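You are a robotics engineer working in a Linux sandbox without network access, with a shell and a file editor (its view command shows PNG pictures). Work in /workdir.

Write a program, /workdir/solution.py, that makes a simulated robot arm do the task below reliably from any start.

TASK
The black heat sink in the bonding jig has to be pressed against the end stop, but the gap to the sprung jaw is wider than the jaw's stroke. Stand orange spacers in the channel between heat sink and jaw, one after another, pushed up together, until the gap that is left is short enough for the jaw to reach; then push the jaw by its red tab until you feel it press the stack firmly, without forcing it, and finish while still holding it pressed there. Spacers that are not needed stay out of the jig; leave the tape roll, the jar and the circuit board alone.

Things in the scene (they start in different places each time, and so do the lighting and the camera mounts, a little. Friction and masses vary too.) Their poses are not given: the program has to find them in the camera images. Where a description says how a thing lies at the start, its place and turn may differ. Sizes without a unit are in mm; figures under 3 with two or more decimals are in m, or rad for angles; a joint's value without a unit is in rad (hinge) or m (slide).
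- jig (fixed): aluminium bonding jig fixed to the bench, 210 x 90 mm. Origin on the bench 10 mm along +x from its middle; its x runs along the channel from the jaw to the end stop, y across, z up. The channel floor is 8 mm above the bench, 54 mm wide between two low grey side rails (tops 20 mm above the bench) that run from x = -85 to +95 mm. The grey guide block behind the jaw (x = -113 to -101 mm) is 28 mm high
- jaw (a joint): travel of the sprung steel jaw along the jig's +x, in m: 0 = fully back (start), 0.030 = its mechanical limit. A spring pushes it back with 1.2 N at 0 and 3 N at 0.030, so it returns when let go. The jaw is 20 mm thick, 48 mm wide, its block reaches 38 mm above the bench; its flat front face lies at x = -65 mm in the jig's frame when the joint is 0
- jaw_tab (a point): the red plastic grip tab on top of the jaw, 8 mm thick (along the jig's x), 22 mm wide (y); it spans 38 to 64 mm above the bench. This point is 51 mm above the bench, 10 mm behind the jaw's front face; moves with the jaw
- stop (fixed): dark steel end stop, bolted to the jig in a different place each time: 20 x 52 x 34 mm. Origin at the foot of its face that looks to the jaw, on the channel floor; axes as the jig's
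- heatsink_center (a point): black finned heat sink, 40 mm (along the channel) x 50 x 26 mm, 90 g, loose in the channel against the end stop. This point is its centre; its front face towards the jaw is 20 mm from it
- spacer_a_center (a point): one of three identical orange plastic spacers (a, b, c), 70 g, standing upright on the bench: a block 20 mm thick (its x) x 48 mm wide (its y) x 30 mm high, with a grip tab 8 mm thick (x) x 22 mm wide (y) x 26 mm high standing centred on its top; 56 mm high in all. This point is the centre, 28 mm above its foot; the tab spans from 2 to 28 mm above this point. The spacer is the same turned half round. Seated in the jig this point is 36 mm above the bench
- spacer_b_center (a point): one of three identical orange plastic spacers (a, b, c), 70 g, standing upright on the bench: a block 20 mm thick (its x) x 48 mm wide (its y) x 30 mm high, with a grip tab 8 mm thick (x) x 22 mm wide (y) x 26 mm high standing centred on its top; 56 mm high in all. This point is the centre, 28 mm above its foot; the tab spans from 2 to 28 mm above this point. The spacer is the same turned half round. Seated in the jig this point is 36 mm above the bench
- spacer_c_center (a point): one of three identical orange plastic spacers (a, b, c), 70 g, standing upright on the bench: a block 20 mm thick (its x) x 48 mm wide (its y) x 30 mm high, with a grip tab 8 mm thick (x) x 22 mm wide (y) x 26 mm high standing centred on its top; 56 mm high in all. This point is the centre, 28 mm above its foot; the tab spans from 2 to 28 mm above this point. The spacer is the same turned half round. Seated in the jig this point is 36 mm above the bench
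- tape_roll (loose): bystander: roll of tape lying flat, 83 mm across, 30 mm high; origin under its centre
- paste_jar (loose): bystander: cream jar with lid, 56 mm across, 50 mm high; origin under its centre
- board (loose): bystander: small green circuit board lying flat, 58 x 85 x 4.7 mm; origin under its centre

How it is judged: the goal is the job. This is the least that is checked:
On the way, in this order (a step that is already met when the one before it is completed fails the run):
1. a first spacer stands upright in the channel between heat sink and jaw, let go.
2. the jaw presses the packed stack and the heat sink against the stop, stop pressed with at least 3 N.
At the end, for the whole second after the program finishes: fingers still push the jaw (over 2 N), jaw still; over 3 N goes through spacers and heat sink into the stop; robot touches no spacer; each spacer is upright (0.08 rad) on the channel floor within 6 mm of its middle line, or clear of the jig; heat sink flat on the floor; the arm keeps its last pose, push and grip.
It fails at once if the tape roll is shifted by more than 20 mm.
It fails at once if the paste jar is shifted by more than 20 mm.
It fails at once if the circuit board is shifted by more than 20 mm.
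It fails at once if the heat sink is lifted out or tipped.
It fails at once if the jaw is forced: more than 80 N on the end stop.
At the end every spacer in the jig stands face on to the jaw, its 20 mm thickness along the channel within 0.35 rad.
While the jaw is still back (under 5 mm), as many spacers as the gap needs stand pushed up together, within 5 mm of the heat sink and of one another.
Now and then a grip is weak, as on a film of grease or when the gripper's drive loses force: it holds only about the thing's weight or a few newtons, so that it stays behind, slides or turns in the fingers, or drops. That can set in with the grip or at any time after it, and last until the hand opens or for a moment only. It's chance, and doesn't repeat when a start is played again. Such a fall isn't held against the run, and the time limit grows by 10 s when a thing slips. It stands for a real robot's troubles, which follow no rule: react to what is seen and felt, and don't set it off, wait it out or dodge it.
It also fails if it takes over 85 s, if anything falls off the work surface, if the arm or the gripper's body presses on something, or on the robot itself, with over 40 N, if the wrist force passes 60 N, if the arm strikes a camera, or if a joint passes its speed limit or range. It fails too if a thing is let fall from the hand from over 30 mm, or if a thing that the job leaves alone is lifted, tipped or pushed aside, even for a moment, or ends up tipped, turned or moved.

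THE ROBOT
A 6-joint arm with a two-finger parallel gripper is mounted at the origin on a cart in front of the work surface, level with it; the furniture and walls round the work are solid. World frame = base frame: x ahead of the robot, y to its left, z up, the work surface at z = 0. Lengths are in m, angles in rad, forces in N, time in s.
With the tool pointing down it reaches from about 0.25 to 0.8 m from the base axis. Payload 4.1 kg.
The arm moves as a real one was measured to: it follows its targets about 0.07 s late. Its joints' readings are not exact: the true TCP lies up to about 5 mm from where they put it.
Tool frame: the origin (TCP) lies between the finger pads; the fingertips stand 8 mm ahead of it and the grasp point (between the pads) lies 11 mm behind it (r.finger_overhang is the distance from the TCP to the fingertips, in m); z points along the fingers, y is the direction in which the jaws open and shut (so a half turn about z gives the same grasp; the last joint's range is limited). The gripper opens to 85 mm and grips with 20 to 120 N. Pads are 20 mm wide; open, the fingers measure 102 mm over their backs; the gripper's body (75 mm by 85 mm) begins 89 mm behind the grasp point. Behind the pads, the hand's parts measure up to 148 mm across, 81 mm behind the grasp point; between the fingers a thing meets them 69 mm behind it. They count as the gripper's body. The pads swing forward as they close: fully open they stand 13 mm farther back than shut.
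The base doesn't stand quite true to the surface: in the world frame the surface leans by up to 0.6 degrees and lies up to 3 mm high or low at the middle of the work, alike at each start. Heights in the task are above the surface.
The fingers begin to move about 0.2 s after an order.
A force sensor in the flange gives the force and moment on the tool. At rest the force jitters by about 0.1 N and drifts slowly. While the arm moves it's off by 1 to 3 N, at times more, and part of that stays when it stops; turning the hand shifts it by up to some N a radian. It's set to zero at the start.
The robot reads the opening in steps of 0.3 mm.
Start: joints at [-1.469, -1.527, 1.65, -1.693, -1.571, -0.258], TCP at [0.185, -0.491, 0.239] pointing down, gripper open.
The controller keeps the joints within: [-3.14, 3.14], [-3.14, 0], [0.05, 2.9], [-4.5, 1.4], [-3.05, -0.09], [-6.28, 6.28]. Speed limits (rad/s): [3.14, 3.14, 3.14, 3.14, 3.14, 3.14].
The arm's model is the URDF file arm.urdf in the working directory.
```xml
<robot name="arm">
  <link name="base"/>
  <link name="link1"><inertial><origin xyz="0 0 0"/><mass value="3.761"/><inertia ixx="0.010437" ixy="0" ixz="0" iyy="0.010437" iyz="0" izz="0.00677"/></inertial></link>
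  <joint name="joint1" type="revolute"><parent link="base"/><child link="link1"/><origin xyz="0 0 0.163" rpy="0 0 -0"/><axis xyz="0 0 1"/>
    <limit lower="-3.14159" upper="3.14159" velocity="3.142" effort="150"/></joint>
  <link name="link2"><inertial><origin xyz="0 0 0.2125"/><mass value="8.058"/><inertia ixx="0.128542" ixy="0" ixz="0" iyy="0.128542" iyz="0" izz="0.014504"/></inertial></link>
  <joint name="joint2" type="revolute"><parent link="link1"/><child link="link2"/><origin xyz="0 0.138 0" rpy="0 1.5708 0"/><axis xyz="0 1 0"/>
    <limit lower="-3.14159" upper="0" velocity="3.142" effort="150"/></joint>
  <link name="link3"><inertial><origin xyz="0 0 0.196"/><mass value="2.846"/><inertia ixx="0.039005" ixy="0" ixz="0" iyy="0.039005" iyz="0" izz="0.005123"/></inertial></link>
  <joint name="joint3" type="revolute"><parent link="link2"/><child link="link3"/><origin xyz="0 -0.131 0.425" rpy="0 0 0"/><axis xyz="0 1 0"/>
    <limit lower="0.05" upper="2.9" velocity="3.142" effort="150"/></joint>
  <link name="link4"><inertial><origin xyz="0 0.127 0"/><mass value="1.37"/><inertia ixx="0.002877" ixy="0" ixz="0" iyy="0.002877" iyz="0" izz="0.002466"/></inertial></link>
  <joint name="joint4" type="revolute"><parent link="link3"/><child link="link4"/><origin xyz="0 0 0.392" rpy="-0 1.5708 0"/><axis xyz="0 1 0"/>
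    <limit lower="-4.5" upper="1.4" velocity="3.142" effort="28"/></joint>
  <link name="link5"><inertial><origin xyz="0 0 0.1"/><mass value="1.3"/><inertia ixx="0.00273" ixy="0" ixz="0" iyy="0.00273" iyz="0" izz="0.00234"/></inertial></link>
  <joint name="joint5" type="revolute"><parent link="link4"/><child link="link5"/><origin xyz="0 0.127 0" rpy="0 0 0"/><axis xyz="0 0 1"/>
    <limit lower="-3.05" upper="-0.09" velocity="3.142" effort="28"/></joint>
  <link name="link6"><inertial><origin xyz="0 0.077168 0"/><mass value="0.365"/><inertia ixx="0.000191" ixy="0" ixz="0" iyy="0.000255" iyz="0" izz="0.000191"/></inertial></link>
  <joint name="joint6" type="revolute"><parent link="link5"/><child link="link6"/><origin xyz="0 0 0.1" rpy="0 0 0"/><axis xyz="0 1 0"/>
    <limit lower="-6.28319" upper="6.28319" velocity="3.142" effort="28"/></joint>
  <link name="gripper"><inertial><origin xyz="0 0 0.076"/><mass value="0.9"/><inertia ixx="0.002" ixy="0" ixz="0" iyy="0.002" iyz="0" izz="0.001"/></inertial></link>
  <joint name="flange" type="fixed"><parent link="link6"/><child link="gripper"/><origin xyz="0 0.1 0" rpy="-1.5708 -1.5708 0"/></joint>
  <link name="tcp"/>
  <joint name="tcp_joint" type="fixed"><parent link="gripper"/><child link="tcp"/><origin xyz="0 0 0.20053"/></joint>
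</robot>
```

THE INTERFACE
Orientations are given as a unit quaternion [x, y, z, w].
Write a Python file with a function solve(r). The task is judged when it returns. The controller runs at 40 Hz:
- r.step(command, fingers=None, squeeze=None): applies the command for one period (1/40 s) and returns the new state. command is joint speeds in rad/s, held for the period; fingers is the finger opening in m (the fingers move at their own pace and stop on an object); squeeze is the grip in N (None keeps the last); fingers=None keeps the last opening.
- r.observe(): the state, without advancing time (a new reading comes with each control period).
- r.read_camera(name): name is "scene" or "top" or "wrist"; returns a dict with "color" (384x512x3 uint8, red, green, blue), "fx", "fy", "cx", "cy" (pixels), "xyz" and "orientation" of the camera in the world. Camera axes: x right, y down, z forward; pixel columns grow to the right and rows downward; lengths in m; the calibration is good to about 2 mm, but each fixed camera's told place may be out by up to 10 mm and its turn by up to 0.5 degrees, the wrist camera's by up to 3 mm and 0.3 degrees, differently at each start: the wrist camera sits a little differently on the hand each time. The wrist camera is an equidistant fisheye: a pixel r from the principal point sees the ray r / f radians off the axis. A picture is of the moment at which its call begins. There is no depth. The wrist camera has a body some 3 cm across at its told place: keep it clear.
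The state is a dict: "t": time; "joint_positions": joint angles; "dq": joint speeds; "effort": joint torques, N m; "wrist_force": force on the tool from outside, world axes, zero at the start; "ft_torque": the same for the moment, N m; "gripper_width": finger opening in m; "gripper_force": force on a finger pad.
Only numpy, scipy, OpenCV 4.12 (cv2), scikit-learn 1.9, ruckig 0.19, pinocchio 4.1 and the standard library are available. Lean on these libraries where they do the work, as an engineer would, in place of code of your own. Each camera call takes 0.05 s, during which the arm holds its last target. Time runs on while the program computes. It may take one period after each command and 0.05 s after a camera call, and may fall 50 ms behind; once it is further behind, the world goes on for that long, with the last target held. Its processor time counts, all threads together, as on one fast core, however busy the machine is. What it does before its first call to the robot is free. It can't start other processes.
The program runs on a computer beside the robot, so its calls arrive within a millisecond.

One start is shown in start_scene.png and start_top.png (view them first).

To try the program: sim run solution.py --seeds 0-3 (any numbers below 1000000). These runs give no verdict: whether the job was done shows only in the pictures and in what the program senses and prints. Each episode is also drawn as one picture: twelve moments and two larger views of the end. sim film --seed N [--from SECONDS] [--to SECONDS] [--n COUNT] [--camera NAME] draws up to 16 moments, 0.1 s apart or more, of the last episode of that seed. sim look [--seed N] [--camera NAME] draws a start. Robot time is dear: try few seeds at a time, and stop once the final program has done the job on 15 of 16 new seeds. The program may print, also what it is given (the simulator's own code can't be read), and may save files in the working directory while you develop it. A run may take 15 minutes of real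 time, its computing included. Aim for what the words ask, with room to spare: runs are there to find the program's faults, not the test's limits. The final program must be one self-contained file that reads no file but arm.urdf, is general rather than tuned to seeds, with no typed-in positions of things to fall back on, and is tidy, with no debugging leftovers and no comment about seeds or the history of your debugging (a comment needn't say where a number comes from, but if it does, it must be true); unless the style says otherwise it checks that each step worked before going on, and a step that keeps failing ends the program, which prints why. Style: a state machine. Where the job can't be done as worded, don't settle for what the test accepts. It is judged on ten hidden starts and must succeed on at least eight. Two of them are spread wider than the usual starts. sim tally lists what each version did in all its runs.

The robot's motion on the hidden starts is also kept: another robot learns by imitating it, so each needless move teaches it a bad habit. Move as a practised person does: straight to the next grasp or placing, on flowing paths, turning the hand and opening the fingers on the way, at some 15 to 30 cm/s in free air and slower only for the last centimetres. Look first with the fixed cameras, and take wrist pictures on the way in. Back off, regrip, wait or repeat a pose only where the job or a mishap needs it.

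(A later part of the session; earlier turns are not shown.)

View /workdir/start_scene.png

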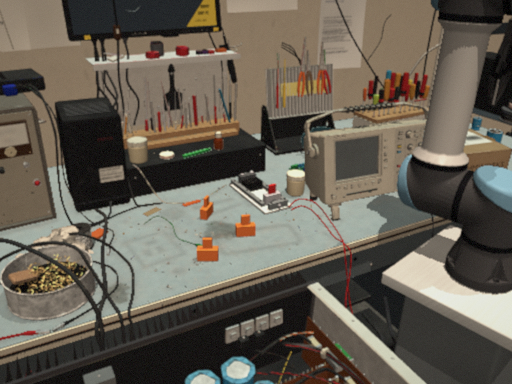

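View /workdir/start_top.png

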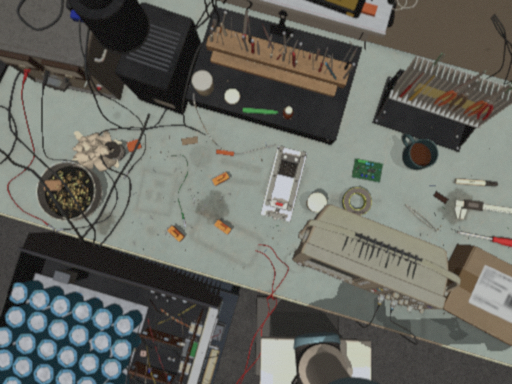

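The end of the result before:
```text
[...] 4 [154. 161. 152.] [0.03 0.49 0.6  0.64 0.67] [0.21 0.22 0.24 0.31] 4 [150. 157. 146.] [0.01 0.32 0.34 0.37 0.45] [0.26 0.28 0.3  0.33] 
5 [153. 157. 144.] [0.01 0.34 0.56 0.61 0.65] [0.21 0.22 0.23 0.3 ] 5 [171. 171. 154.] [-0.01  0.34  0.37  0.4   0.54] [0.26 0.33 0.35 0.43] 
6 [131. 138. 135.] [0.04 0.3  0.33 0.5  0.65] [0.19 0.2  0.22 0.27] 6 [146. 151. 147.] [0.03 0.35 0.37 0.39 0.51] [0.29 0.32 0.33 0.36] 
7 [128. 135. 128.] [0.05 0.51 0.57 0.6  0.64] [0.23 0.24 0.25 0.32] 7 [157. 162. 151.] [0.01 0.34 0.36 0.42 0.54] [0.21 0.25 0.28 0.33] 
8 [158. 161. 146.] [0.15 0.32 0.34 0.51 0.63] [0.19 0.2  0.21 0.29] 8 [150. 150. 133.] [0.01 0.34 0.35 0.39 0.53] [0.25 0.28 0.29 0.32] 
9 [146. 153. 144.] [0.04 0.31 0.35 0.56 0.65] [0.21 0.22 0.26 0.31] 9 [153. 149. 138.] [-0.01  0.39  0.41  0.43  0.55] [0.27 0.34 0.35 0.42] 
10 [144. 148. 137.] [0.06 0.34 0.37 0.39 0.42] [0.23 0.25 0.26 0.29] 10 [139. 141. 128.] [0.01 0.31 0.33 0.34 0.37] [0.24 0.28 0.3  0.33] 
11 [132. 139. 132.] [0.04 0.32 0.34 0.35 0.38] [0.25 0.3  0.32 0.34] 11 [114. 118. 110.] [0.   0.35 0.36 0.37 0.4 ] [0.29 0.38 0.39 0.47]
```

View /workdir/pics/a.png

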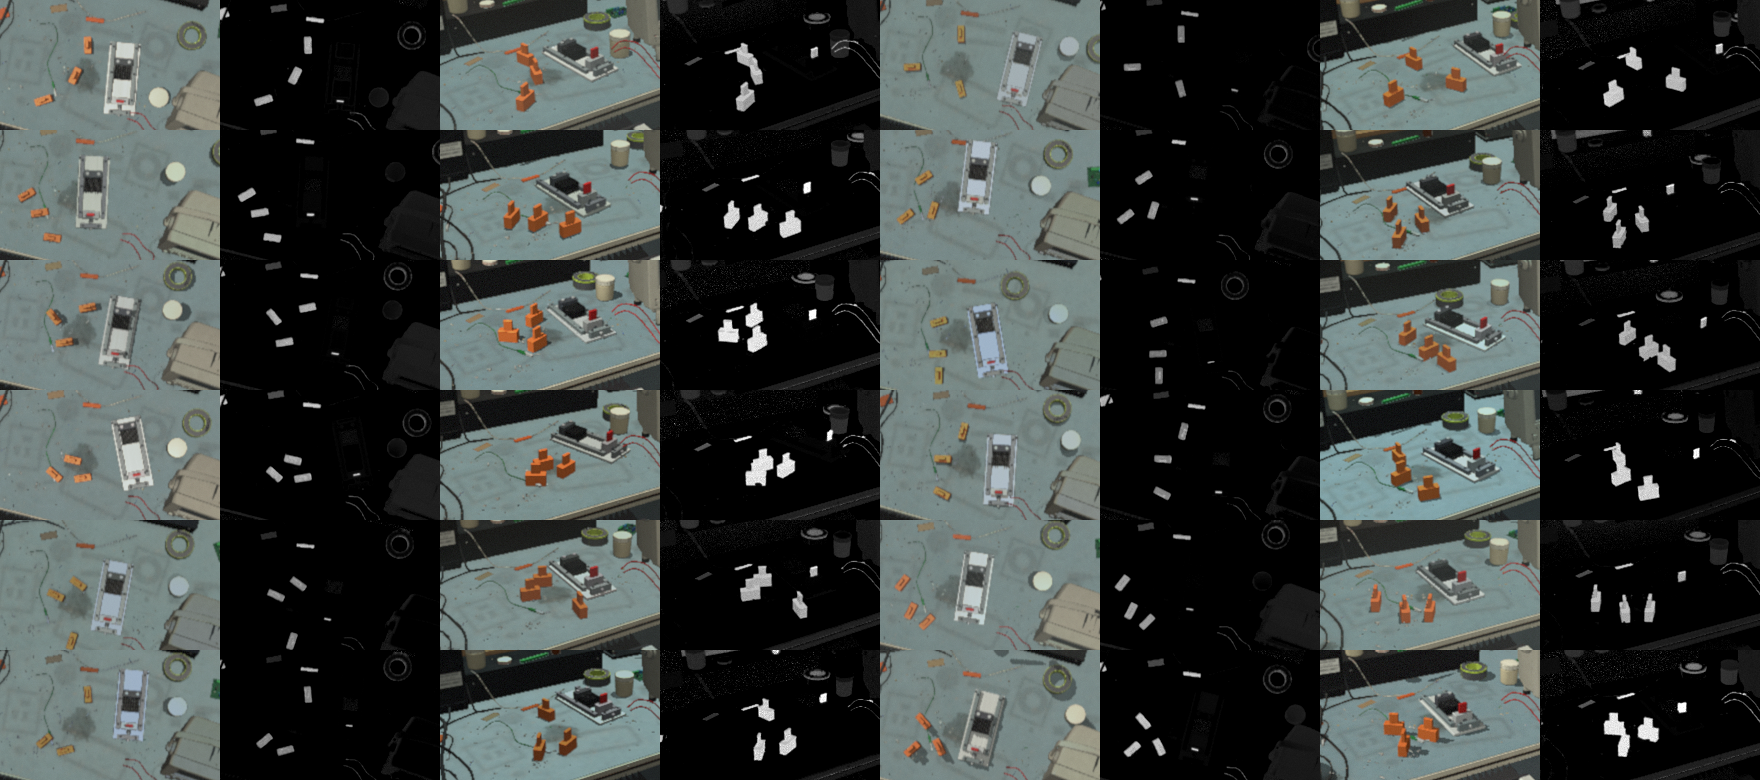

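```bash
cd /workdir; cat > dev/probe.py <<'E'
import pickle,numpy as np,cv2,time
import pinocchio as pin
from scipy.spatial.transform import Rotation as Ro
m=pin.buildModelFromUrdf('arm.urdf');dd=m.createData();F=m.getFrameId('tcp')
def fk(q):
    pin.framesForwardKinematics(m,dd,q);return dd.oMf[F].copy()
def ik(q,p):
    R=Ro.from_euler('z',p[3]).as_matrix()@np.diag([1,-1,-1.])
    for _ in range(3):
        T=fk(q);e=np.r_[p[:3]-T.translation,pin.log3(R@T.rotation.T)]
        q=q+np.linalg.solve(pin.computeFrameJacobian(m,dd,q,F,pin.LOCAL_WORLD_ALIGNED),e)
    return q
def ortho(c,z):
    X,Y=np.meshgrid(np.arange(.35,.68,.001),np.arange(.05,.52,.001),indexing='ij')
    p=(np.stack([X,Y,X*0+z],-1)-c['xyz'])@Ro.from_quat(c['orientation']).as_matrix()
    f=cv2.remap(c['color'],(c['fx']*p[...,0]/p[...,2]+c['cx']).astype('f4'),(c['fy']*p[...,1]/p[...,2]+c['cy']).astype('f4'),1).astype('f4')
    return f/np.median(f.reshape(-1,3),0)*[120,135,132]
def survey(c):
    f=ortho(c,.03);o=(f[...,0]-f[...,2])/(f.sum(-1)+30);S=[]
    n,l,st,ce=cv2.connectedComponentsWithStats((o>.1).astype('u1'))
    for i in range(1,n):
        P=np.argwhere(l==i)
        if 750<len(P)<1600:
            w,v=np.linalg.eigh(np.cov(P.T))
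            if 4.8<w[0]**.5<8.5:S.append((*(P.mean(0)*.001+[.35,.05]),np.arctan(v[1,0]/v[0,0])))
    f=ortho(c,.064);o=cv2.GaussianBlur((f[...,0]-2*f[...,1]+f[...,2])/(f.sum(-1)+30),(0,0),3)
    t=np.array(np.unravel_index(o.argmax(),o.shape))*.001+[.35,.05]
    f=ortho(c,.034);o=cv2.GaussianBlur(f.sum(-1),(0,0),12)[80:,:260]
    h=np.array(np.unravel_index(o.argmin(),o.shape))*.001+[.43,.05]
    return S,t,h
def solve(r):
    log=[];pics=[];s=r.observe();st={'q':s['joint_positions'].copy()};T=fk(st['q'])
    st['p']=np.r_[T.translation,np.arctan2(T.rotation[1,0],T.rotation[0,0])]
    def step(p,**k):
        q=ik(st['q'],p);s=r.step((q-st['q'])*40,**k);st['q']=q;st['p']=p
        log.append(np.r_[s['t'],p,fk(s['joint_positions']).translation,s['wrist_force'],s['gripper_width'],s['gripper_force'],s['ft_torque']]);return s
    def go(p,T,snapat=(),**k):
        p0=st['p'];n=int(T*40)
        for i in range(1,n+1):
            u=i/n;step(p0+(np.array(p)-p0)*u**3*(10-15*u+6*u*u),**k)
            if i in snapat:snap()
    def snap(c='wrist'):
        s=r.observe();d=r.read_camera(c);d['name']=c;d['s']=s;pics.append(d);return d
    S,t,h=survey(snap('top'));snap('scene');print(np.round(S,3),t,h)
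    yaw=np.arctan2(*(h-t)[::-1]);S.sort(key=lambda s:abs(s[2]-yaw));a=S[0]
    go(st['p']+[0,0,.07,0],.7);go([.5,.25,.31,0],3,fingers=.045);snap()
    go([*a[:2],.13,a[2]],1.3,snapat=(26,));go(st['p'],.3);snap()
    go([*a[:2],.08,a[2]],.6);go(st['p'],.3);snap()
    u=np.array([np.cos(yaw),np.sin(yaw)]);g=h-u*.035
    go([*g,.13,yaw],1.2);go(st['p'],.3);snap()
    go([*g,.085,yaw],.6);go(st['p'],.3);snap()
    go(st['p'],.8,fingers=.022);snap()
    go(st['p'],.8,fingers=.0);snap()
    pickle.dump((pics,np.array(log)),open('data/p_%.4f.pkl'%pics[0]['xyz'][0],'wb'))
if __name__=='__main__':
    for i in range(12):
        S,t,h=survey(pickle.load(open(f'data/s{i}.pkl','rb'))['top']);print(np.round(S,3).tolist(),t,h,'gap~',np.linalg.norm(h-t)-.032)
E
python dev/probe.py
```

```text
[[0.462, 0.422, 0.296], [0.532, 0.333, 1.104], [0.619, 0.297, -1.521]] [0.46  0.205] [0.545 0.198] gap~ 0.05328774824088166
[[0.408, 0.386, -0.154], [0.479, 0.421, 0.151], [0.53, 0.456, 0.501]] [0.471 0.275] [0.558 0.27 ] gap~ 0.05514355971613745
[[0.503, 0.356, 0.146], [0.578, 0.386, -0.894], [0.602, 0.287, 0.171]] [0.466 0.21 ] [0.56 0.19] gap~ 0.06410411021387179
[[0.476, 0.297, 0.157], [0.487, 0.379, -0.73], [0.528, 0.325, -0.248]] [0.484 0.14 ] [0.599 0.161] gap~ 0.08490166808048548
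[[0.41, 0.325, 1.214], [0.54, 0.366, -0.478], [0.57, 0.302, -0.667]] [0.468 0.221] [0.563 0.201] gap~ 0.06508243919473797
[[0.451, 0.349, 0.234], [0.48, 0.409, 0.68], [0.612, 0.281, -1.494]] [0.517 0.162] [0.584 0.158] gap~ 0.03511929677819929
[[0.467, 0.293, -1.269], [0.526, 0.435, 0.068], [0.626, 0.296, -1.518]] [0.467 0.138] [0.569 0.115] gap~ 0.07256098698845567
[[0.48, 0.434, 0.636], [0.497, 0.357, 1.245], [0.59, 0.383, 0.554]] [0.526 0.239] [0.608 0.229] gap~ 0.0506075057122535
[[0.414, 0.358, 1.548], [0.477, 0.36, 0.034], [0.568, 0.355, 0.252]] [0.448 0.208] [0.559 0.224] gap~ 0.08014722466472364
[[0.443, 0.376, -0.474], [0.542, 0.375, -0.053], [0.623, 0.318, 1.366]] [0.448 0.212] [0.549 0.208] gap~ 0.0690791768862411
[[0.442, 0.387, 0.759], [0.475, 0.433, 1.062], [0.557, 0.456, 0.881]] [0.474 0.26 ] [0.566 0.246] gap~ 0.06105912099305481
[[0.458, 0.441, 0.724], [0.465, 0.365, -1.106], [0.538, 0.412, -0.843]] [0.459 0.262] [0.528 0.245] gap~ 0.03906335201775954
```

```bash
cd /workdir; sim run dev/probe.py --seeds 6; sim run dev/probe.py --seeds 11;  sim run dev/probe.py --seeds 3; cat > dev/z.py <<'E'
import pickle,numpy as np,cv2,glob
rows=[]
for f in sorted(glob.glob('data/p_*')):
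    pics,log=pickle.load(open(f,'rb'))
    rows.append(np.vstack([pics[i]['color'] for i in (2,3,4,7)]))
    print(f,np.abs(log[-1,1:4]-log[-1,5:8]).round(5))
cv2.imwrite('pics/a.png',np.hstack(rows)[...,::-1])
E
python dev/z.py
```

View /workdir/pics/a.png

```text
seed 6: ran (12.37 s, 0.38 s of it while the program computed)
  peaks (forces smoothed over 0.04 s; joint_speed as a share of its limit): {'wrist_N': 4.55, 'joint_speed': 0.46}
  printed:
    [[ 0.467  0.293 -1.27 ]
     [ 0.526  0.435  0.074]
     [ 0.626  0.296 -1.518]] [0.467 0.138] [0.569 0.115]
seed 6 drawn, picture: /workdir/pics/film_13_6.png
1 run
seed 11: ran (12.47 s, 0.47 s of it while the program computed)
  peaks (forces smoothed over 0.04 s; joint_speed as a share of its limit): {'wrist_N': 4.29, 'joint_speed': 0.48}
  printed:
    [[ 0.458  0.441  0.723]
     [ 0.465  0.365 -1.105]
     [ 0.538  0.412 -0.838]] [0.459 0.262] [0.528 0.245]
seed 11 drawn, picture: /workdir/pics/film_14_11.png
1 run
seed 3: ran (12.0 s)
  peaks (forces smoothed over 0.04 s; joint_speed as a share of its limit): {'wrist_N': 3.33, 'joint_speed': 0.46}
  printed:
    [[ 0.476  0.297  0.156]
     [ 0.487  0.379 -0.729]
     [ 0.528  0.325 -0.247]] [0.484 0.14 ] [0.599 0.161]
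seed 3 drawn, picture: /workdir/pics/film_15_3.png
1 run
data/p_0.4567.pkl [0. 0. 0.]
data/p_0.4641.pkl [0. 0. 0.]
data/p_0.4839.pkl [0.e+00 1.e-05 1.e-05]
```

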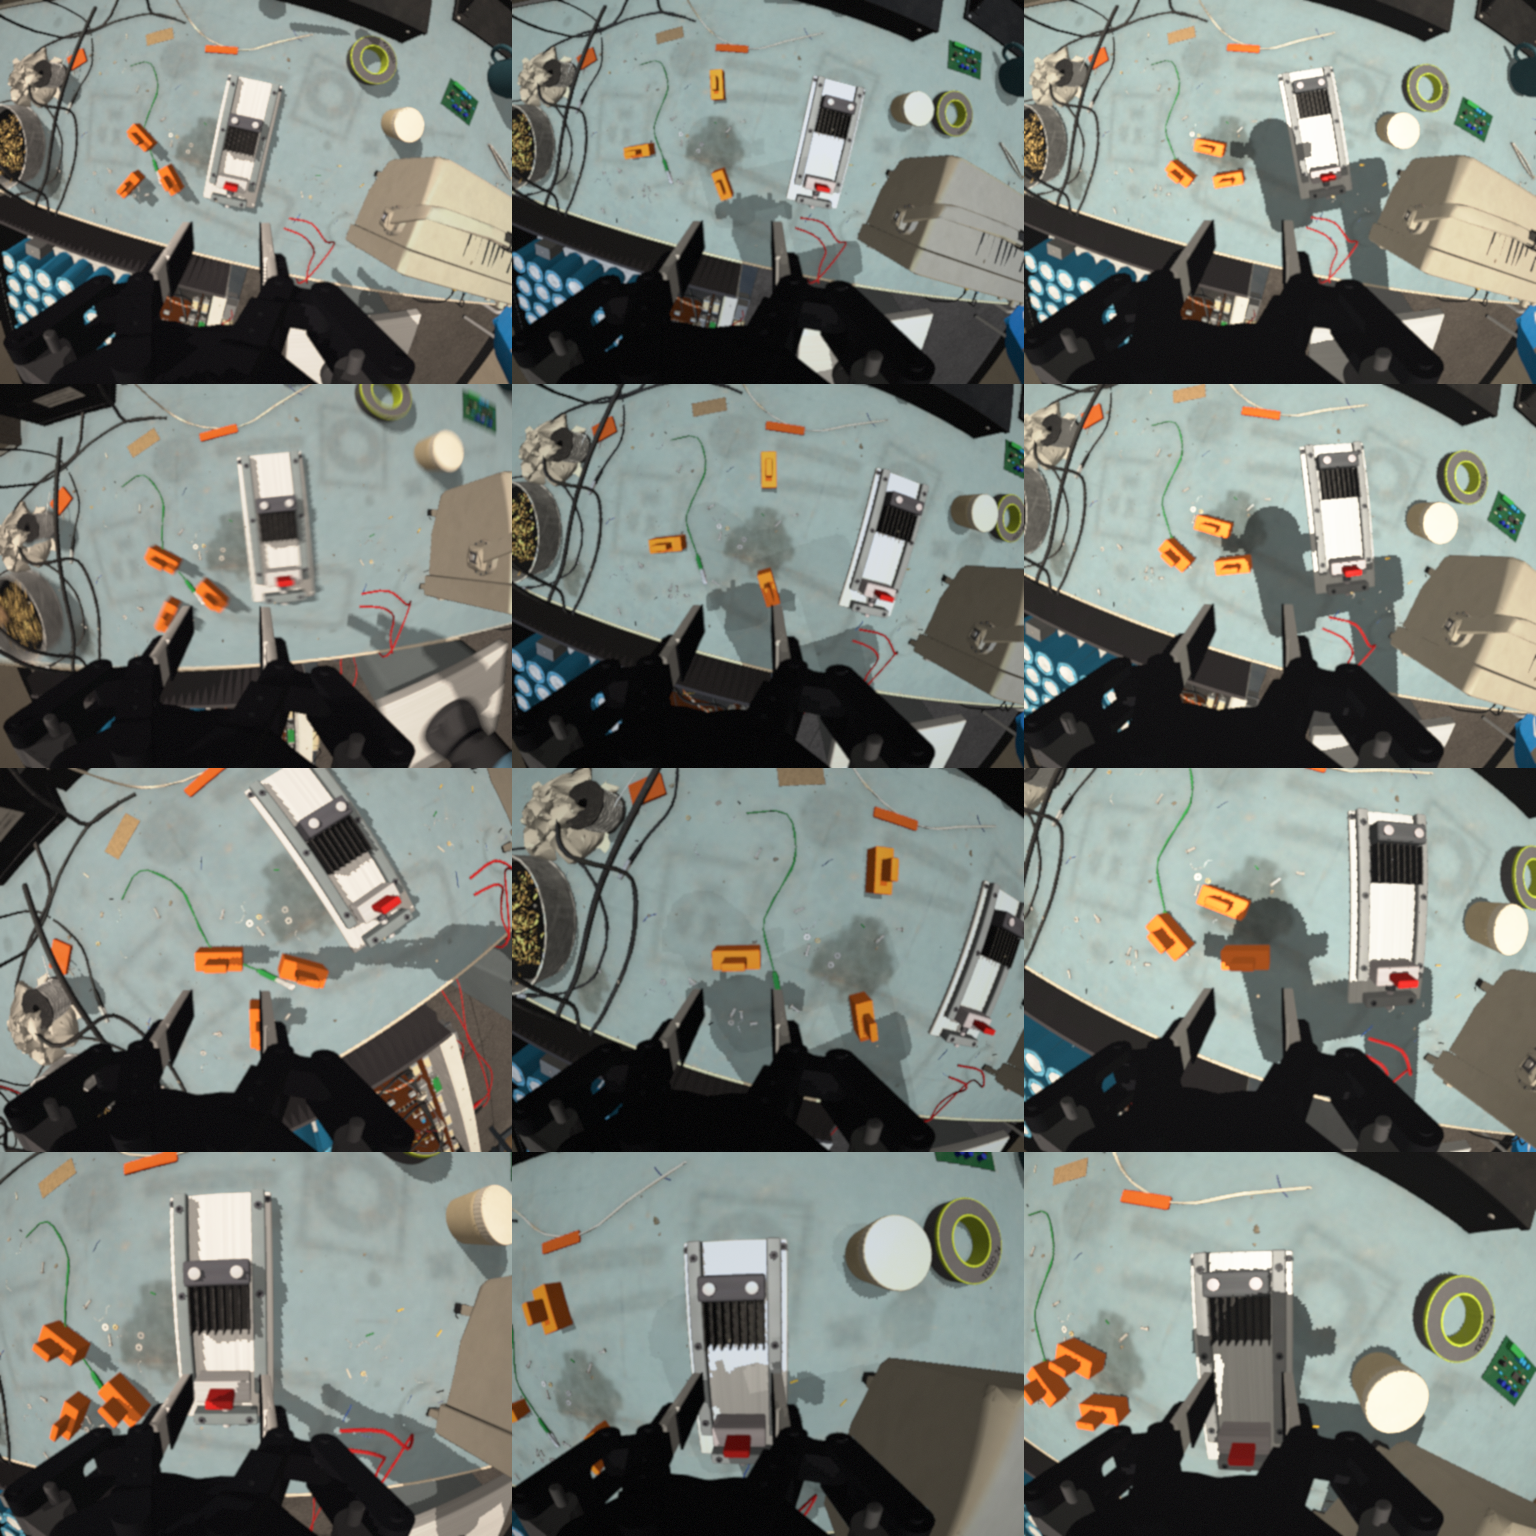

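```bash
cd /workdir; cat > dev/z.py <<'E'
import pickle,numpy as np,cv2,glob
rows=[]
for f in sorted(glob.glob('data/p_*')):
    pics,log=pickle.load(open(f,'rb'))
    rows.append(np.vstack([cv2.resize(pics[i]['color'][a:b,160:300],None,fx=4,fy=4,interpolation=cv2.INTER_CUBIC) for i,a,b in ((6,50,280),(8,170,330))]))
cv2.imwrite('pics/a.png',np.hstack(rows)[...,::-1])
pics,log=pickle.load(open('data/p_0.4641.pkl','rb'))
import matplotlib
E
python dev/z.py; python - <<'E'
import pickle,numpy as np
np.set_printoptions(precision=4,suppress=True,linewidth=200)
pics,log=pickle.load(open('/workdir/data/p_0.4641.pkl','rb'))
print(log[::6,[0,1,2,3,4,8,9,10,11,12]])
E
```

View /workdir/pics/a.png

```text
[[ 0.5     0.1848 -0.4914  0.2392 -1.211   0.0454 -0.0825  0.1092  0.0855  0.    ]
 [ 0.65    0.1848 -0.4914  0.2464 -1.211  -0.1181 -0.0272 -0.9456  0.0855  0.    ]
 [ 0.8     0.1848 -0.4914  0.2695 -1.211  -1.0237 -0.3371 -0.0286  0.0855  0.    ]
 [ 0.95    0.1848 -0.4914  0.2957 -1.211  -0.6213  1.2939 -0.4883  0.0855  0.    ]
 [ 1.1     0.1848 -0.4914  0.3084 -1.211  -0.3096  0.0718  0.8422  0.0855  0.    ]
 [ 1.25    0.1849 -0.4913  0.3091 -1.2108 -0.3702 -0.4565  0.2802  0.0855  0.    ]
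 [ 1.4     0.186  -0.4886  0.3092 -1.2064 -0.518  -0.4685  0.1078  0.0829  0.    ]
 [ 1.55    0.1899 -0.4795  0.3092 -1.1916  0.2879 -0.9873  0.6832  0.0609  0.    ]
 [ 1.7     0.1976 -0.4613  0.3092 -1.1619 -1.3401 -0.6762 -0.2659  0.0451  0.    ]
 [ 1.85    0.2097 -0.4329  0.3092 -1.1154 -1.1043 -0.8467  0.9175  0.0451  0.    ]
 [ 2.      0.2263 -0.3938  0.3093 -1.0516 -0.3852 -0.8384 -0.3537  0.0451  0.    ]
 [ 2.15    0.2471 -0.3448  0.3093 -0.9716 -0.9688  0.1689 -0.2014  0.0451  0.    ]
 [ 2.3     0.2716 -0.2873  0.3094 -0.8777 -1.39    1.1177  0.4861  0.0451  0.    ]
 [ 2.45    0.2988 -0.2234  0.3095 -0.7733 -2.9167 -0.2332  0.2041  0.0451  0.    ]
 [ 2.6     0.3277 -0.1554  0.3095 -0.6622 -1.7489 -0.818   1.469   0.0451  0.    ]
 [ 2.75    0.3572 -0.086   0.3096 -0.5488 -2.7622 -0.7725 -1.2092  0.0451  0.    ]
 [ 2.9     0.3861 -0.018   0.3097 -0.4377 -3.7075 -0.2333 -1.5259  0.0451  0.    ]
 [ 3.05    0.4133  0.046   0.3098 -0.3333 -2.6238  1.0813  0.8049  0.0451  0.    ]
 [ 3.2     0.4377  0.1034  0.3098 -0.2394 -2.1263  1.8911  1.9675  0.0451  0.    ]
 [ 3.35    0.4585  0.1524  0.3099 -0.1594 -2.7256  1.4244  1.3602  0.0451  0.    ]
 [ 3.5     0.4751  0.1915  0.3099 -0.0956 -2.5551 -0.0269 -0.281   0.0451  0.    ]
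 [ 3.65    0.4872  0.22    0.31   -0.0491 -4.4532 -0.6197 -0.1637  0.0451  0.    ]
 [ 3.8     0.4949  0.2381  0.31   -0.0194 -3.6533  0.142   0.1321  0.0451  0.    ]
 [ 3.95    0.4988  0.2472  0.31   -0.0046 -2.9446 -0.2147 -0.6153  0.0451  0.    ]
 [ 4.1     0.5     0.2499  0.31   -0.0002 -3.7584 -0.9375  0.0459  0.0451  0.    ]
 [ 4.3     0.5     0.2503  0.3097  0.0001 -3.8198 -1.1654  0.1943  0.0451  0.    ]
 [ 4.45    0.501   0.2573  0.3029  0.0029 -3.7456 -0.8718  0.3786  0.0451  0.    ]
 [ 4.6     0.5038  0.2774  0.2833  0.011  -4.4526 -2.355   1.3595  0.0451  0.    ]
 [ 4.75    0.5084  0.31    0.2517  0.0241 -4.0631 -2.1022  1.6021  0.0451  0.    ]
 [ 4.95    0.5139  0.3492  0.2135  0.0398 -5.0798 -0.1169 -2.9648  0.0451  0.    ]
 [ 5.1     0.5191  0.387   0.1767  0.055  -2.3445 -2.4046 -0.7068  0.0451  0.    ]
 [ 5.25    0.5232  0.4158  0.1486  0.0666 -4.6476 -0.0751 -1.449   0.0451  0.    ]
 [ 5.4     0.5253  0.4313  0.1336  0.0728 -3.1376 -0.8515 -0.744   0.0451  0.    ]
 [ 5.55    0.5259  0.435   0.13    0.0743 -3.875  -1.1475  0.3826  0.0451  0.    ]
 [ 5.7     0.5259  0.435   0.13    0.0743 -3.8748 -1.1114  0.1882  0.0451  0.    ]
 [ 5.85    0.5259  0.435   0.13    0.0743 -3.8682 -1.489   0.2643  0.0451  0.    ]
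 [ 6.05    0.5259  0.435   0.1268  0.0743 -3.9711 -0.9381  1.1785  0.0451  0.    ]
 [ 6.2     0.5259  0.435   0.1089  0.0743 -4.6927 -0.402   1.8619  0.0451  0.    ]
 [ 6.35    0.5259  0.435   0.0876  0.0743 -4.5106 -0.2595  0.2667  0.0451  0.    ]
 [ 6.5     0.5259  0.435   0.08    0.0743 -4.2758 -0.7528 -1.04    0.0451  0.    ]
 [ 6.65    0.5259  0.435   0.08    0.0743 -4.2554 -1.0218 -0.2491  0.0451  0.    ]
 [ 6.8     0.5259  0.435   0.08    0.0743 -4.0479 -0.8684 -0.1497  0.0451  0.    ]
 [ 7.      0.5259  0.432   0.0805  0.0714 -4.5563 -0.2374  0.1656  0.0451  0.    ]
 [ 7.15    0.5266  0.4091  0.0841  0.0498 -3.9506  0.384   0.1511  0.0451  0.    ]
 [ 7.3     0.528   0.3595  0.0921  0.0027 -3.7159  1.1768  2.1616  0.0451  0.    ]
 [ 7.45    0.53    0.291   0.103  -0.0622 -4.23    0.4821  0.9438  0.0451  0.    ]
 [ 7.6     0.5321  0.2196  0.1145 -0.1299 -4.6062 -1.6207 -0.6772  0.0451  0.    ]
 [ 7.75    0.5337  0.1623  0.1237 -0.1843 -3.0263 -2.0686  0.4144  0.0451  0.    ]
 [ 7.9     0.5346  0.1304  0.1288 -0.2145 -3.5085 -2.3407  1.0009  0.0451  0.    ]
 [ 8.05    0.5349  0.1227  0.13   -0.2218 -3.4433 -1.2523 -0.1573  0.0451  0.    ]
 [ 8.2     0.5349  0.1227  0.13   -0.2218 -3.5657 -0.5295  0.129   0.0451  0.    ]
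 [ 8.35    0.5349  0.1227  0.13   -0.2218 -3.5542 -0.268   0.139   0.0451  0.    ]
 [ 8.55    0.5349  0.1227  0.1271 -0.2218 -3.5889 -0.1865  1.02    0.0451  0.    ]
 [ 8.7     0.5349  0.1227  0.111  -0.2218 -3.0893 -0.4482  2.1892  0.0451  0.    ]
 [ 8.85    0.5349  0.1227  0.0919 -0.2218 -3.8333 -0.7546  0.5869  0.0451  0.    ]
 [ 9.      0.5349  0.1227  0.085  -0.2218 -3.0632  0.2868 -0.02    0.0451  0.    ]
 [ 9.15    0.5349  0.1227  0.085  -0.2218 -3.273  -0.301   0.1522  0.0451  0.    ]
 [ 9.3     0.5349  0.1227  0.085  -0.2218 -3.4206 -0.7275  0.0443  0.0451  0.    ]
 [ 9.5     0.5349  0.1227  0.085  -0.2218 -2.9942 -0.989   0.1512  0.0451  0.    ]
 [ 9.65    0.5349  0.1227  0.085  -0.2218 -3.2143 -0.5283 -0.0528  0.0352  0.    ]
 [ 9.8     0.5349  0.1227  0.085  -0.2218 -2.972  -0.8482  0.082   0.022   0.    ]
 [ 9.95    0.5349  0.1227  0.085  -0.2218 -3.0839 -0.7388 -0.0091  0.022   0.    ]
 [10.1     0.5349  0.1227  0.085  -0.2218 -3.1535 -0.6398  0.0881  0.022   0.    ]
 [10.3     0.5349  0.1227  0.085  -0.2218 -3.0671 -0.7753  0.1055  0.022   0.    ]
 [10.45    0.5349  0.1227  0.085  -0.2218 -3.2015 -0.6272  0.0236  0.0194  0.    ]
 [10.6     0.5349  0.1227  0.085  -0.2218 -3.1684 -0.6332  0.1882  0.0003  0.    ]
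 [10.75    0.5349  0.1227  0.085  -0.2218 -3.2776 -0.8181  0.0493  0.      0.    ]
 [10.9     0.5349  0.1227  0.085  -0.2218 -3.1462 -0.7663  0.1214  0.      0.    ]]
Traceback (most recent call last):
  File "/workdir/dev/z.py", line 8, in <module>
    import matplotlib
ModuleNotFoundError: No module named 'matplotlib'
```

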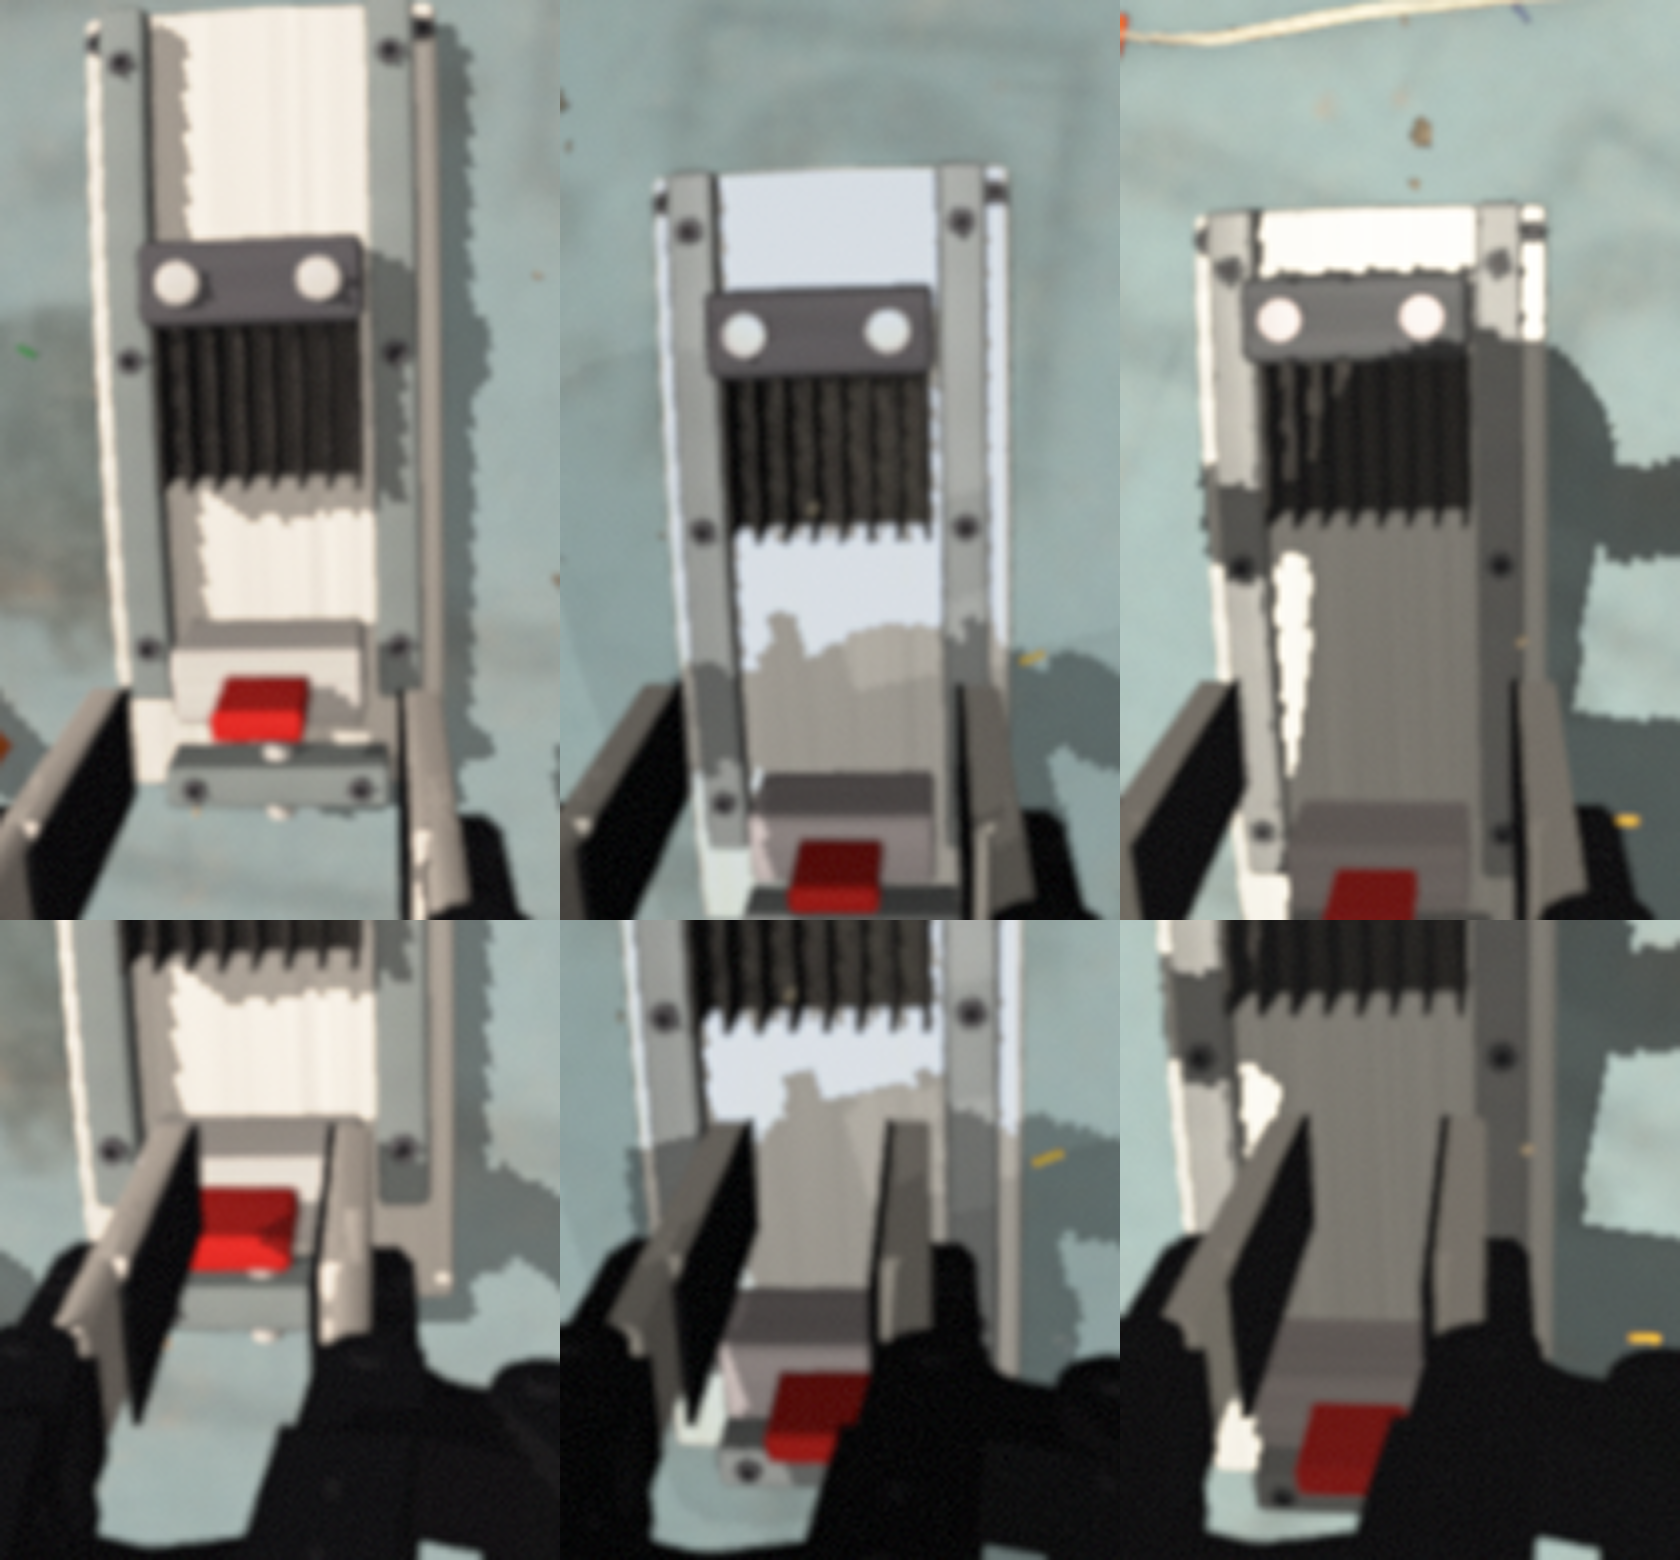

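```bash
cd /workdir; cat > dev/z.py <<'E'
import pickle,numpy as np,cv2,glob,sys
sys.path.insert(0,'dev')
from probe import survey
from scipy.spatial.transform import Rotation as Ro
def proj(c,P):
    p=(P-c['xyz'])@Ro.from_quat(c['orientation']).as_matrix()
    rr=np.hypot(p[...,0],p[...,1]);k=np.arctan2(rr,p[...,2])/rr
    return (c['fx']*p[...,0]*k+c['cx']).astype('f4'),(c['fy']*p[...,1]*k+c['cy']).astype('f4')
rows=[]
for f in sorted(glob.glob('data/p_*')):
    pics,log=pickle.load(open(f,'rb'))
    S,t,h=survey(pics[0]);yaw=np.arctan2(*(h-t)[::-1]);R=Ro.from_euler('z',yaw).as_matrix()
    X,Y=np.meshgrid(np.arange(.12,-.13,-.0005),np.arange(.06,-.06,-.0005),indexing='ij')
    P=np.stack([X+.075,Y,X*0+.02],-1)@R.T+[*t,0]
    rows.append(np.hstack([cv2.remap(pics[i]['color'],*proj(pics[i],P),cv2.INTER_CUBIC) for i in (2,3,4,6,7)]))
cv2.imwrite('pics/a.png',np.vstack(rows)[...,::-1])
pics,log=pickle.load(open('data/p_0.4641.pkl','rb'))
cv2.imwrite('pics/b.png',np.hstack([cv2.resize(pics[i]['color'][130:330,332:512],None,fx=4,fy=4,interpolation=cv2.INTER_CUBIC) for i in (2,3)])[...,::-1])
E
python dev/z.py
```

View /workdir/pics/a.png

View /workdir/pics/b.png

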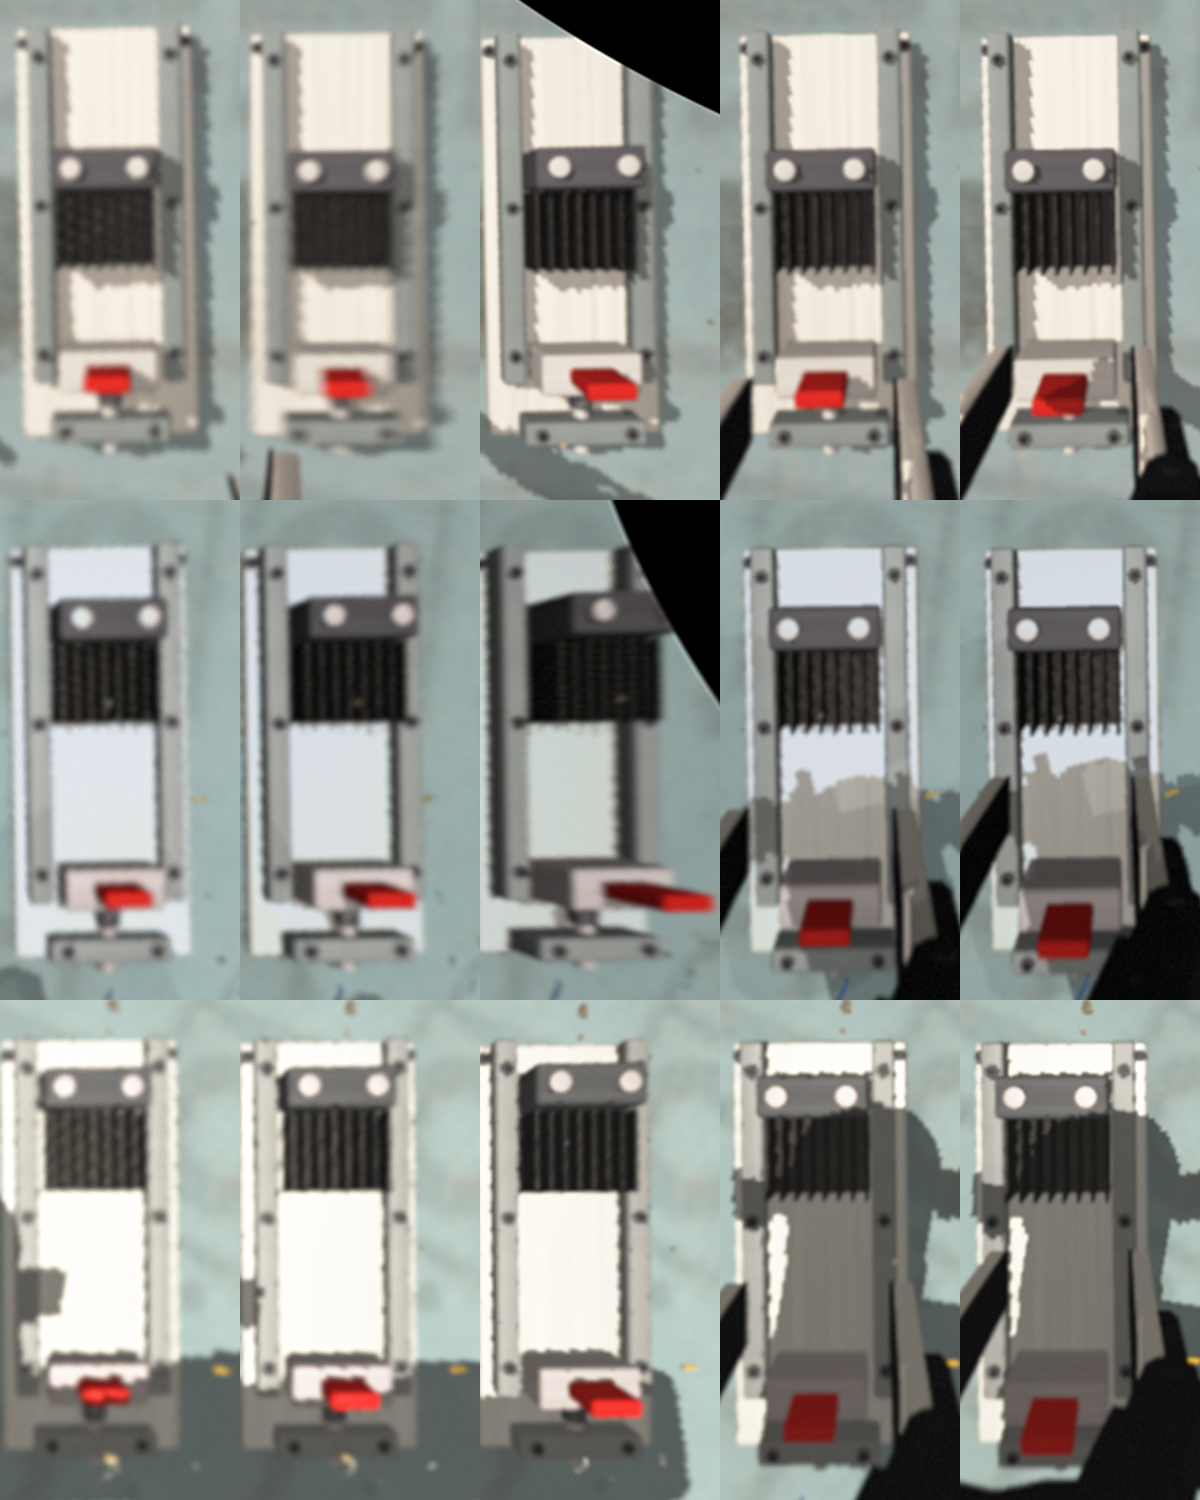

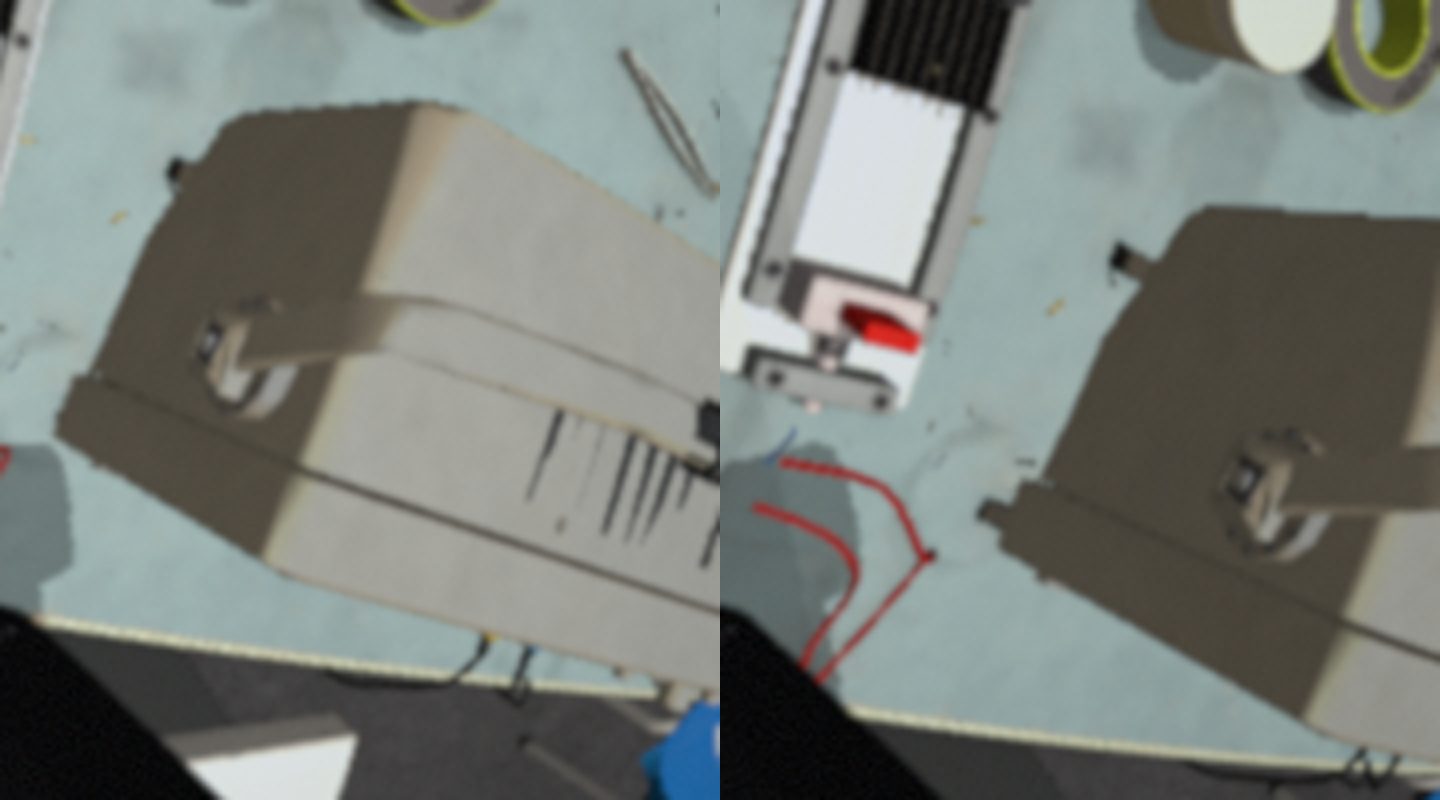

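```bash
cd /workdir; cat > dev/z.py <<'E'
import pickle,numpy as np,cv2,glob,sys
sys.path.insert(0,'dev')
from probe import survey
from scipy.spatial.transform import Rotation as Ro
np.set_printoptions(precision=1,suppress=True,linewidth=200)
def proj(c,P):
    p=(P-c['xyz'])@Ro.from_quat(c['orientation']).as_matrix()
    rr=np.hypot(p[...,0],p[...,1]);k=np.arctan2(rr,p[...,2])/rr
    return (c['fx']*p[...,0]*k+c['cx']).astype('f4'),(c['fy']*p[...,1]*k+c['cy']).astype('f4')
def ray(c,u,v):
    a=np.array([u-c['cx'],v-c['cy']])/c['fx'];t=np.linalg.norm(a)
    return c['xyz'],Ro.from_quat(c['orientation']).apply([*(a/t*np.sin(t)),np.cos(t)])
def tri(rs):
    A=0;B=0
    for o,x in rs:
        M=np.eye(3)-np.outer(x,x);A=A+M;B=B+M@o
    p=np.linalg.solve(A,B);return p,max(np.linalg.norm(np.cross(p-o,x)) for o,x in rs)
pics,log=pickle.load(open('data/p_0.4641.pkl','rb'))
for n,a,b in (('knob',(212,341),(1245,480)),('top front',(268,562),(1310,722)),('low front',(58,432),(1002,545))):
    print(n,[x*1000 for x in tri([ray(pics[2],a[0]/4+332,a[1]/4+130),ray(pics[3],(b[0]-720)/4+332,b[1]/4+130)])])
# hand-picked seeds in the mosaic (col,row)
seeds={0:{2:[(38,56),(171,53),(42,205),(172,201),(44,355),(177,352),(70,168),(137,166)],4:[(511,60),None,(513,209),None,(516,357),None,(560,167),(629,165)],6:[(758,60),(889,57),(760,208),(892,205),(763,356),(894,354),(784,171),(854,169)],7:[(998,60),(1129,57),(1001,208),(1132,206),None,None,(1023,171),(1094,169)]},
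1:{2:[(37,573),(170,571),(39,724),(172,722),(42,875),(175,872),(81,617),(150,616)],3:[(277,573),(409,570),(279,723),None,(282,875),None,(335,615),(403,613)],6:[(761,577),(895,574),(764,728),(897,725),(766,878),None,(787,630),(858,628)]},
2:{2:[(27,1068),(159,1067),(27,1218),(160,1216),None,None,(64,1086),(133,1085)],4:[(507,1068),None,(508,1217),None,(509,1368),None,(561,1082),(631,1081)],7:[(991,1071),(1123,1070),(992,1222),(1125,1221),(993,1371),(1125,1370),(1015,1098),(1086,1097)]}}
for k,f in enumerate(sorted(glob.glob('data/p_*'))):
    pics,log=pickle.load(open(f,'rb'))
    S,t,h=survey(pics[0]);yaw=np.arctan2(*(h-t)[::-1]);R=Ro.from_euler('z',yaw).as_matrix()
    out=[]
    for j in range(8):
        rs=[]
        for i,L in seeds[k].items():
            if L[j] is None:continue
            c0,r0=L[j][0]%240,L[j][1]%500
            X,Y=np.meshgrid(.12-.0005*(r0+np.arange(-30,31)),.06-.0005*(c0+np.arange(-30,31)),indexing='ij')
            P=np.stack([X+.075,Y,X*0+.02],-1)@R.T+[*t,0];u,v=proj(pics[i],P)
            g=cv2.remap(pics[i]['color'].astype('f4').mean(-1),u,v,cv2.INTER_CUBIC)
            s=(3,5) if j<6 else (5,8);d=(cv2.GaussianBlur(g,(0,0),s[1])-cv2.GaussianBlur(g,(0,0),s[0]))*(1 if j<6 else -1)
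            d=cv2.resize(d,None,fx=5,fy=5,interpolation=cv2.INTER_CUBIC);u,v=[cv2.resize(x,None,fx=5,fy=5) for x in (u,v)]
            a,b=np.unravel_index(d[130:175,130:175].argmax(),(45,45));rs.append(ray(pics[i],u[a+130,b+130],v[a+130,b+130]))
        out.append(np.r_[tri(rs)]*1000 if len(rs)>1 else [np.nan]*4)
    o=np.array(out);c=o[[0,2,4],:3].mean(0);e=o[0,:3]-o[4,:3];yaw=np.arctan2(e[1],e[0])
    print(f,o[2]);print(np.c_[Ro.from_euler('z',-yaw).apply(o[:,:3]-[*o[2,:2],0])+[5,33,0],o[:,3]])
E
python dev/z.py
```

```text
knob [array([464.5,  68.3, 168.1]), np.float64(0.006135004406589746)]
top front [array([417.7,  66.4, 223. ]), np.float64(0.380780017520857)]
low front [array([387.3,  76.9,  54.9]), np.float64(0.06795217794789264)]
data/p_0.4567.pkl [557.1 281.2  12.3   1.4]
[[ 81.4  32.6  12.    1.2]
 [ 82.  -34.9   9.6   0.7]
 [  5.   33.   12.3   1.4]
 [  7.2 -34.   42.    0.8]
 [-70.9  32.6  12.2   1.3]
 [-67.1 -34.2  27.2   0.1]
 [ 24.3  15.5  35.7   1.1]
 [ 24.3 -17.2  35.6   0.8]]
data/p_0.4641.pkl [555.9 158.5  18.9   1.5]
[[ 80.7  33.   19.1   1.5]
 [ 81.  -34.2  17.1   1.5]
 [  5.   33.   18.9   1.5]
 [  4.9 -34.1  19.1   1.4]
 [-70.1  33.   19.4   1.9]
 [  nan   nan   nan   nan]
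 [ 55.6  15.8  42.    1.7]
 [ 55.8 -16.7  41.5   1.8]]
data/p_0.4839.pkl [560.  200.1  22.5   1.8]
[[ 80.1  32.6  19.7   1.2]
 [ 80.2 -34.4  15.9   1.3]
 [  5.   33.   22.5   1.8]
 [  4.8 -33.5  22.8   1.4]
 [-70.9  32.6  19.    1. ]
 [  nan   nan   nan   nan]
 [ 67.8  15.8  41.9   1.7]
 [ 67.7 -16.4  42.5   2. ]]
```

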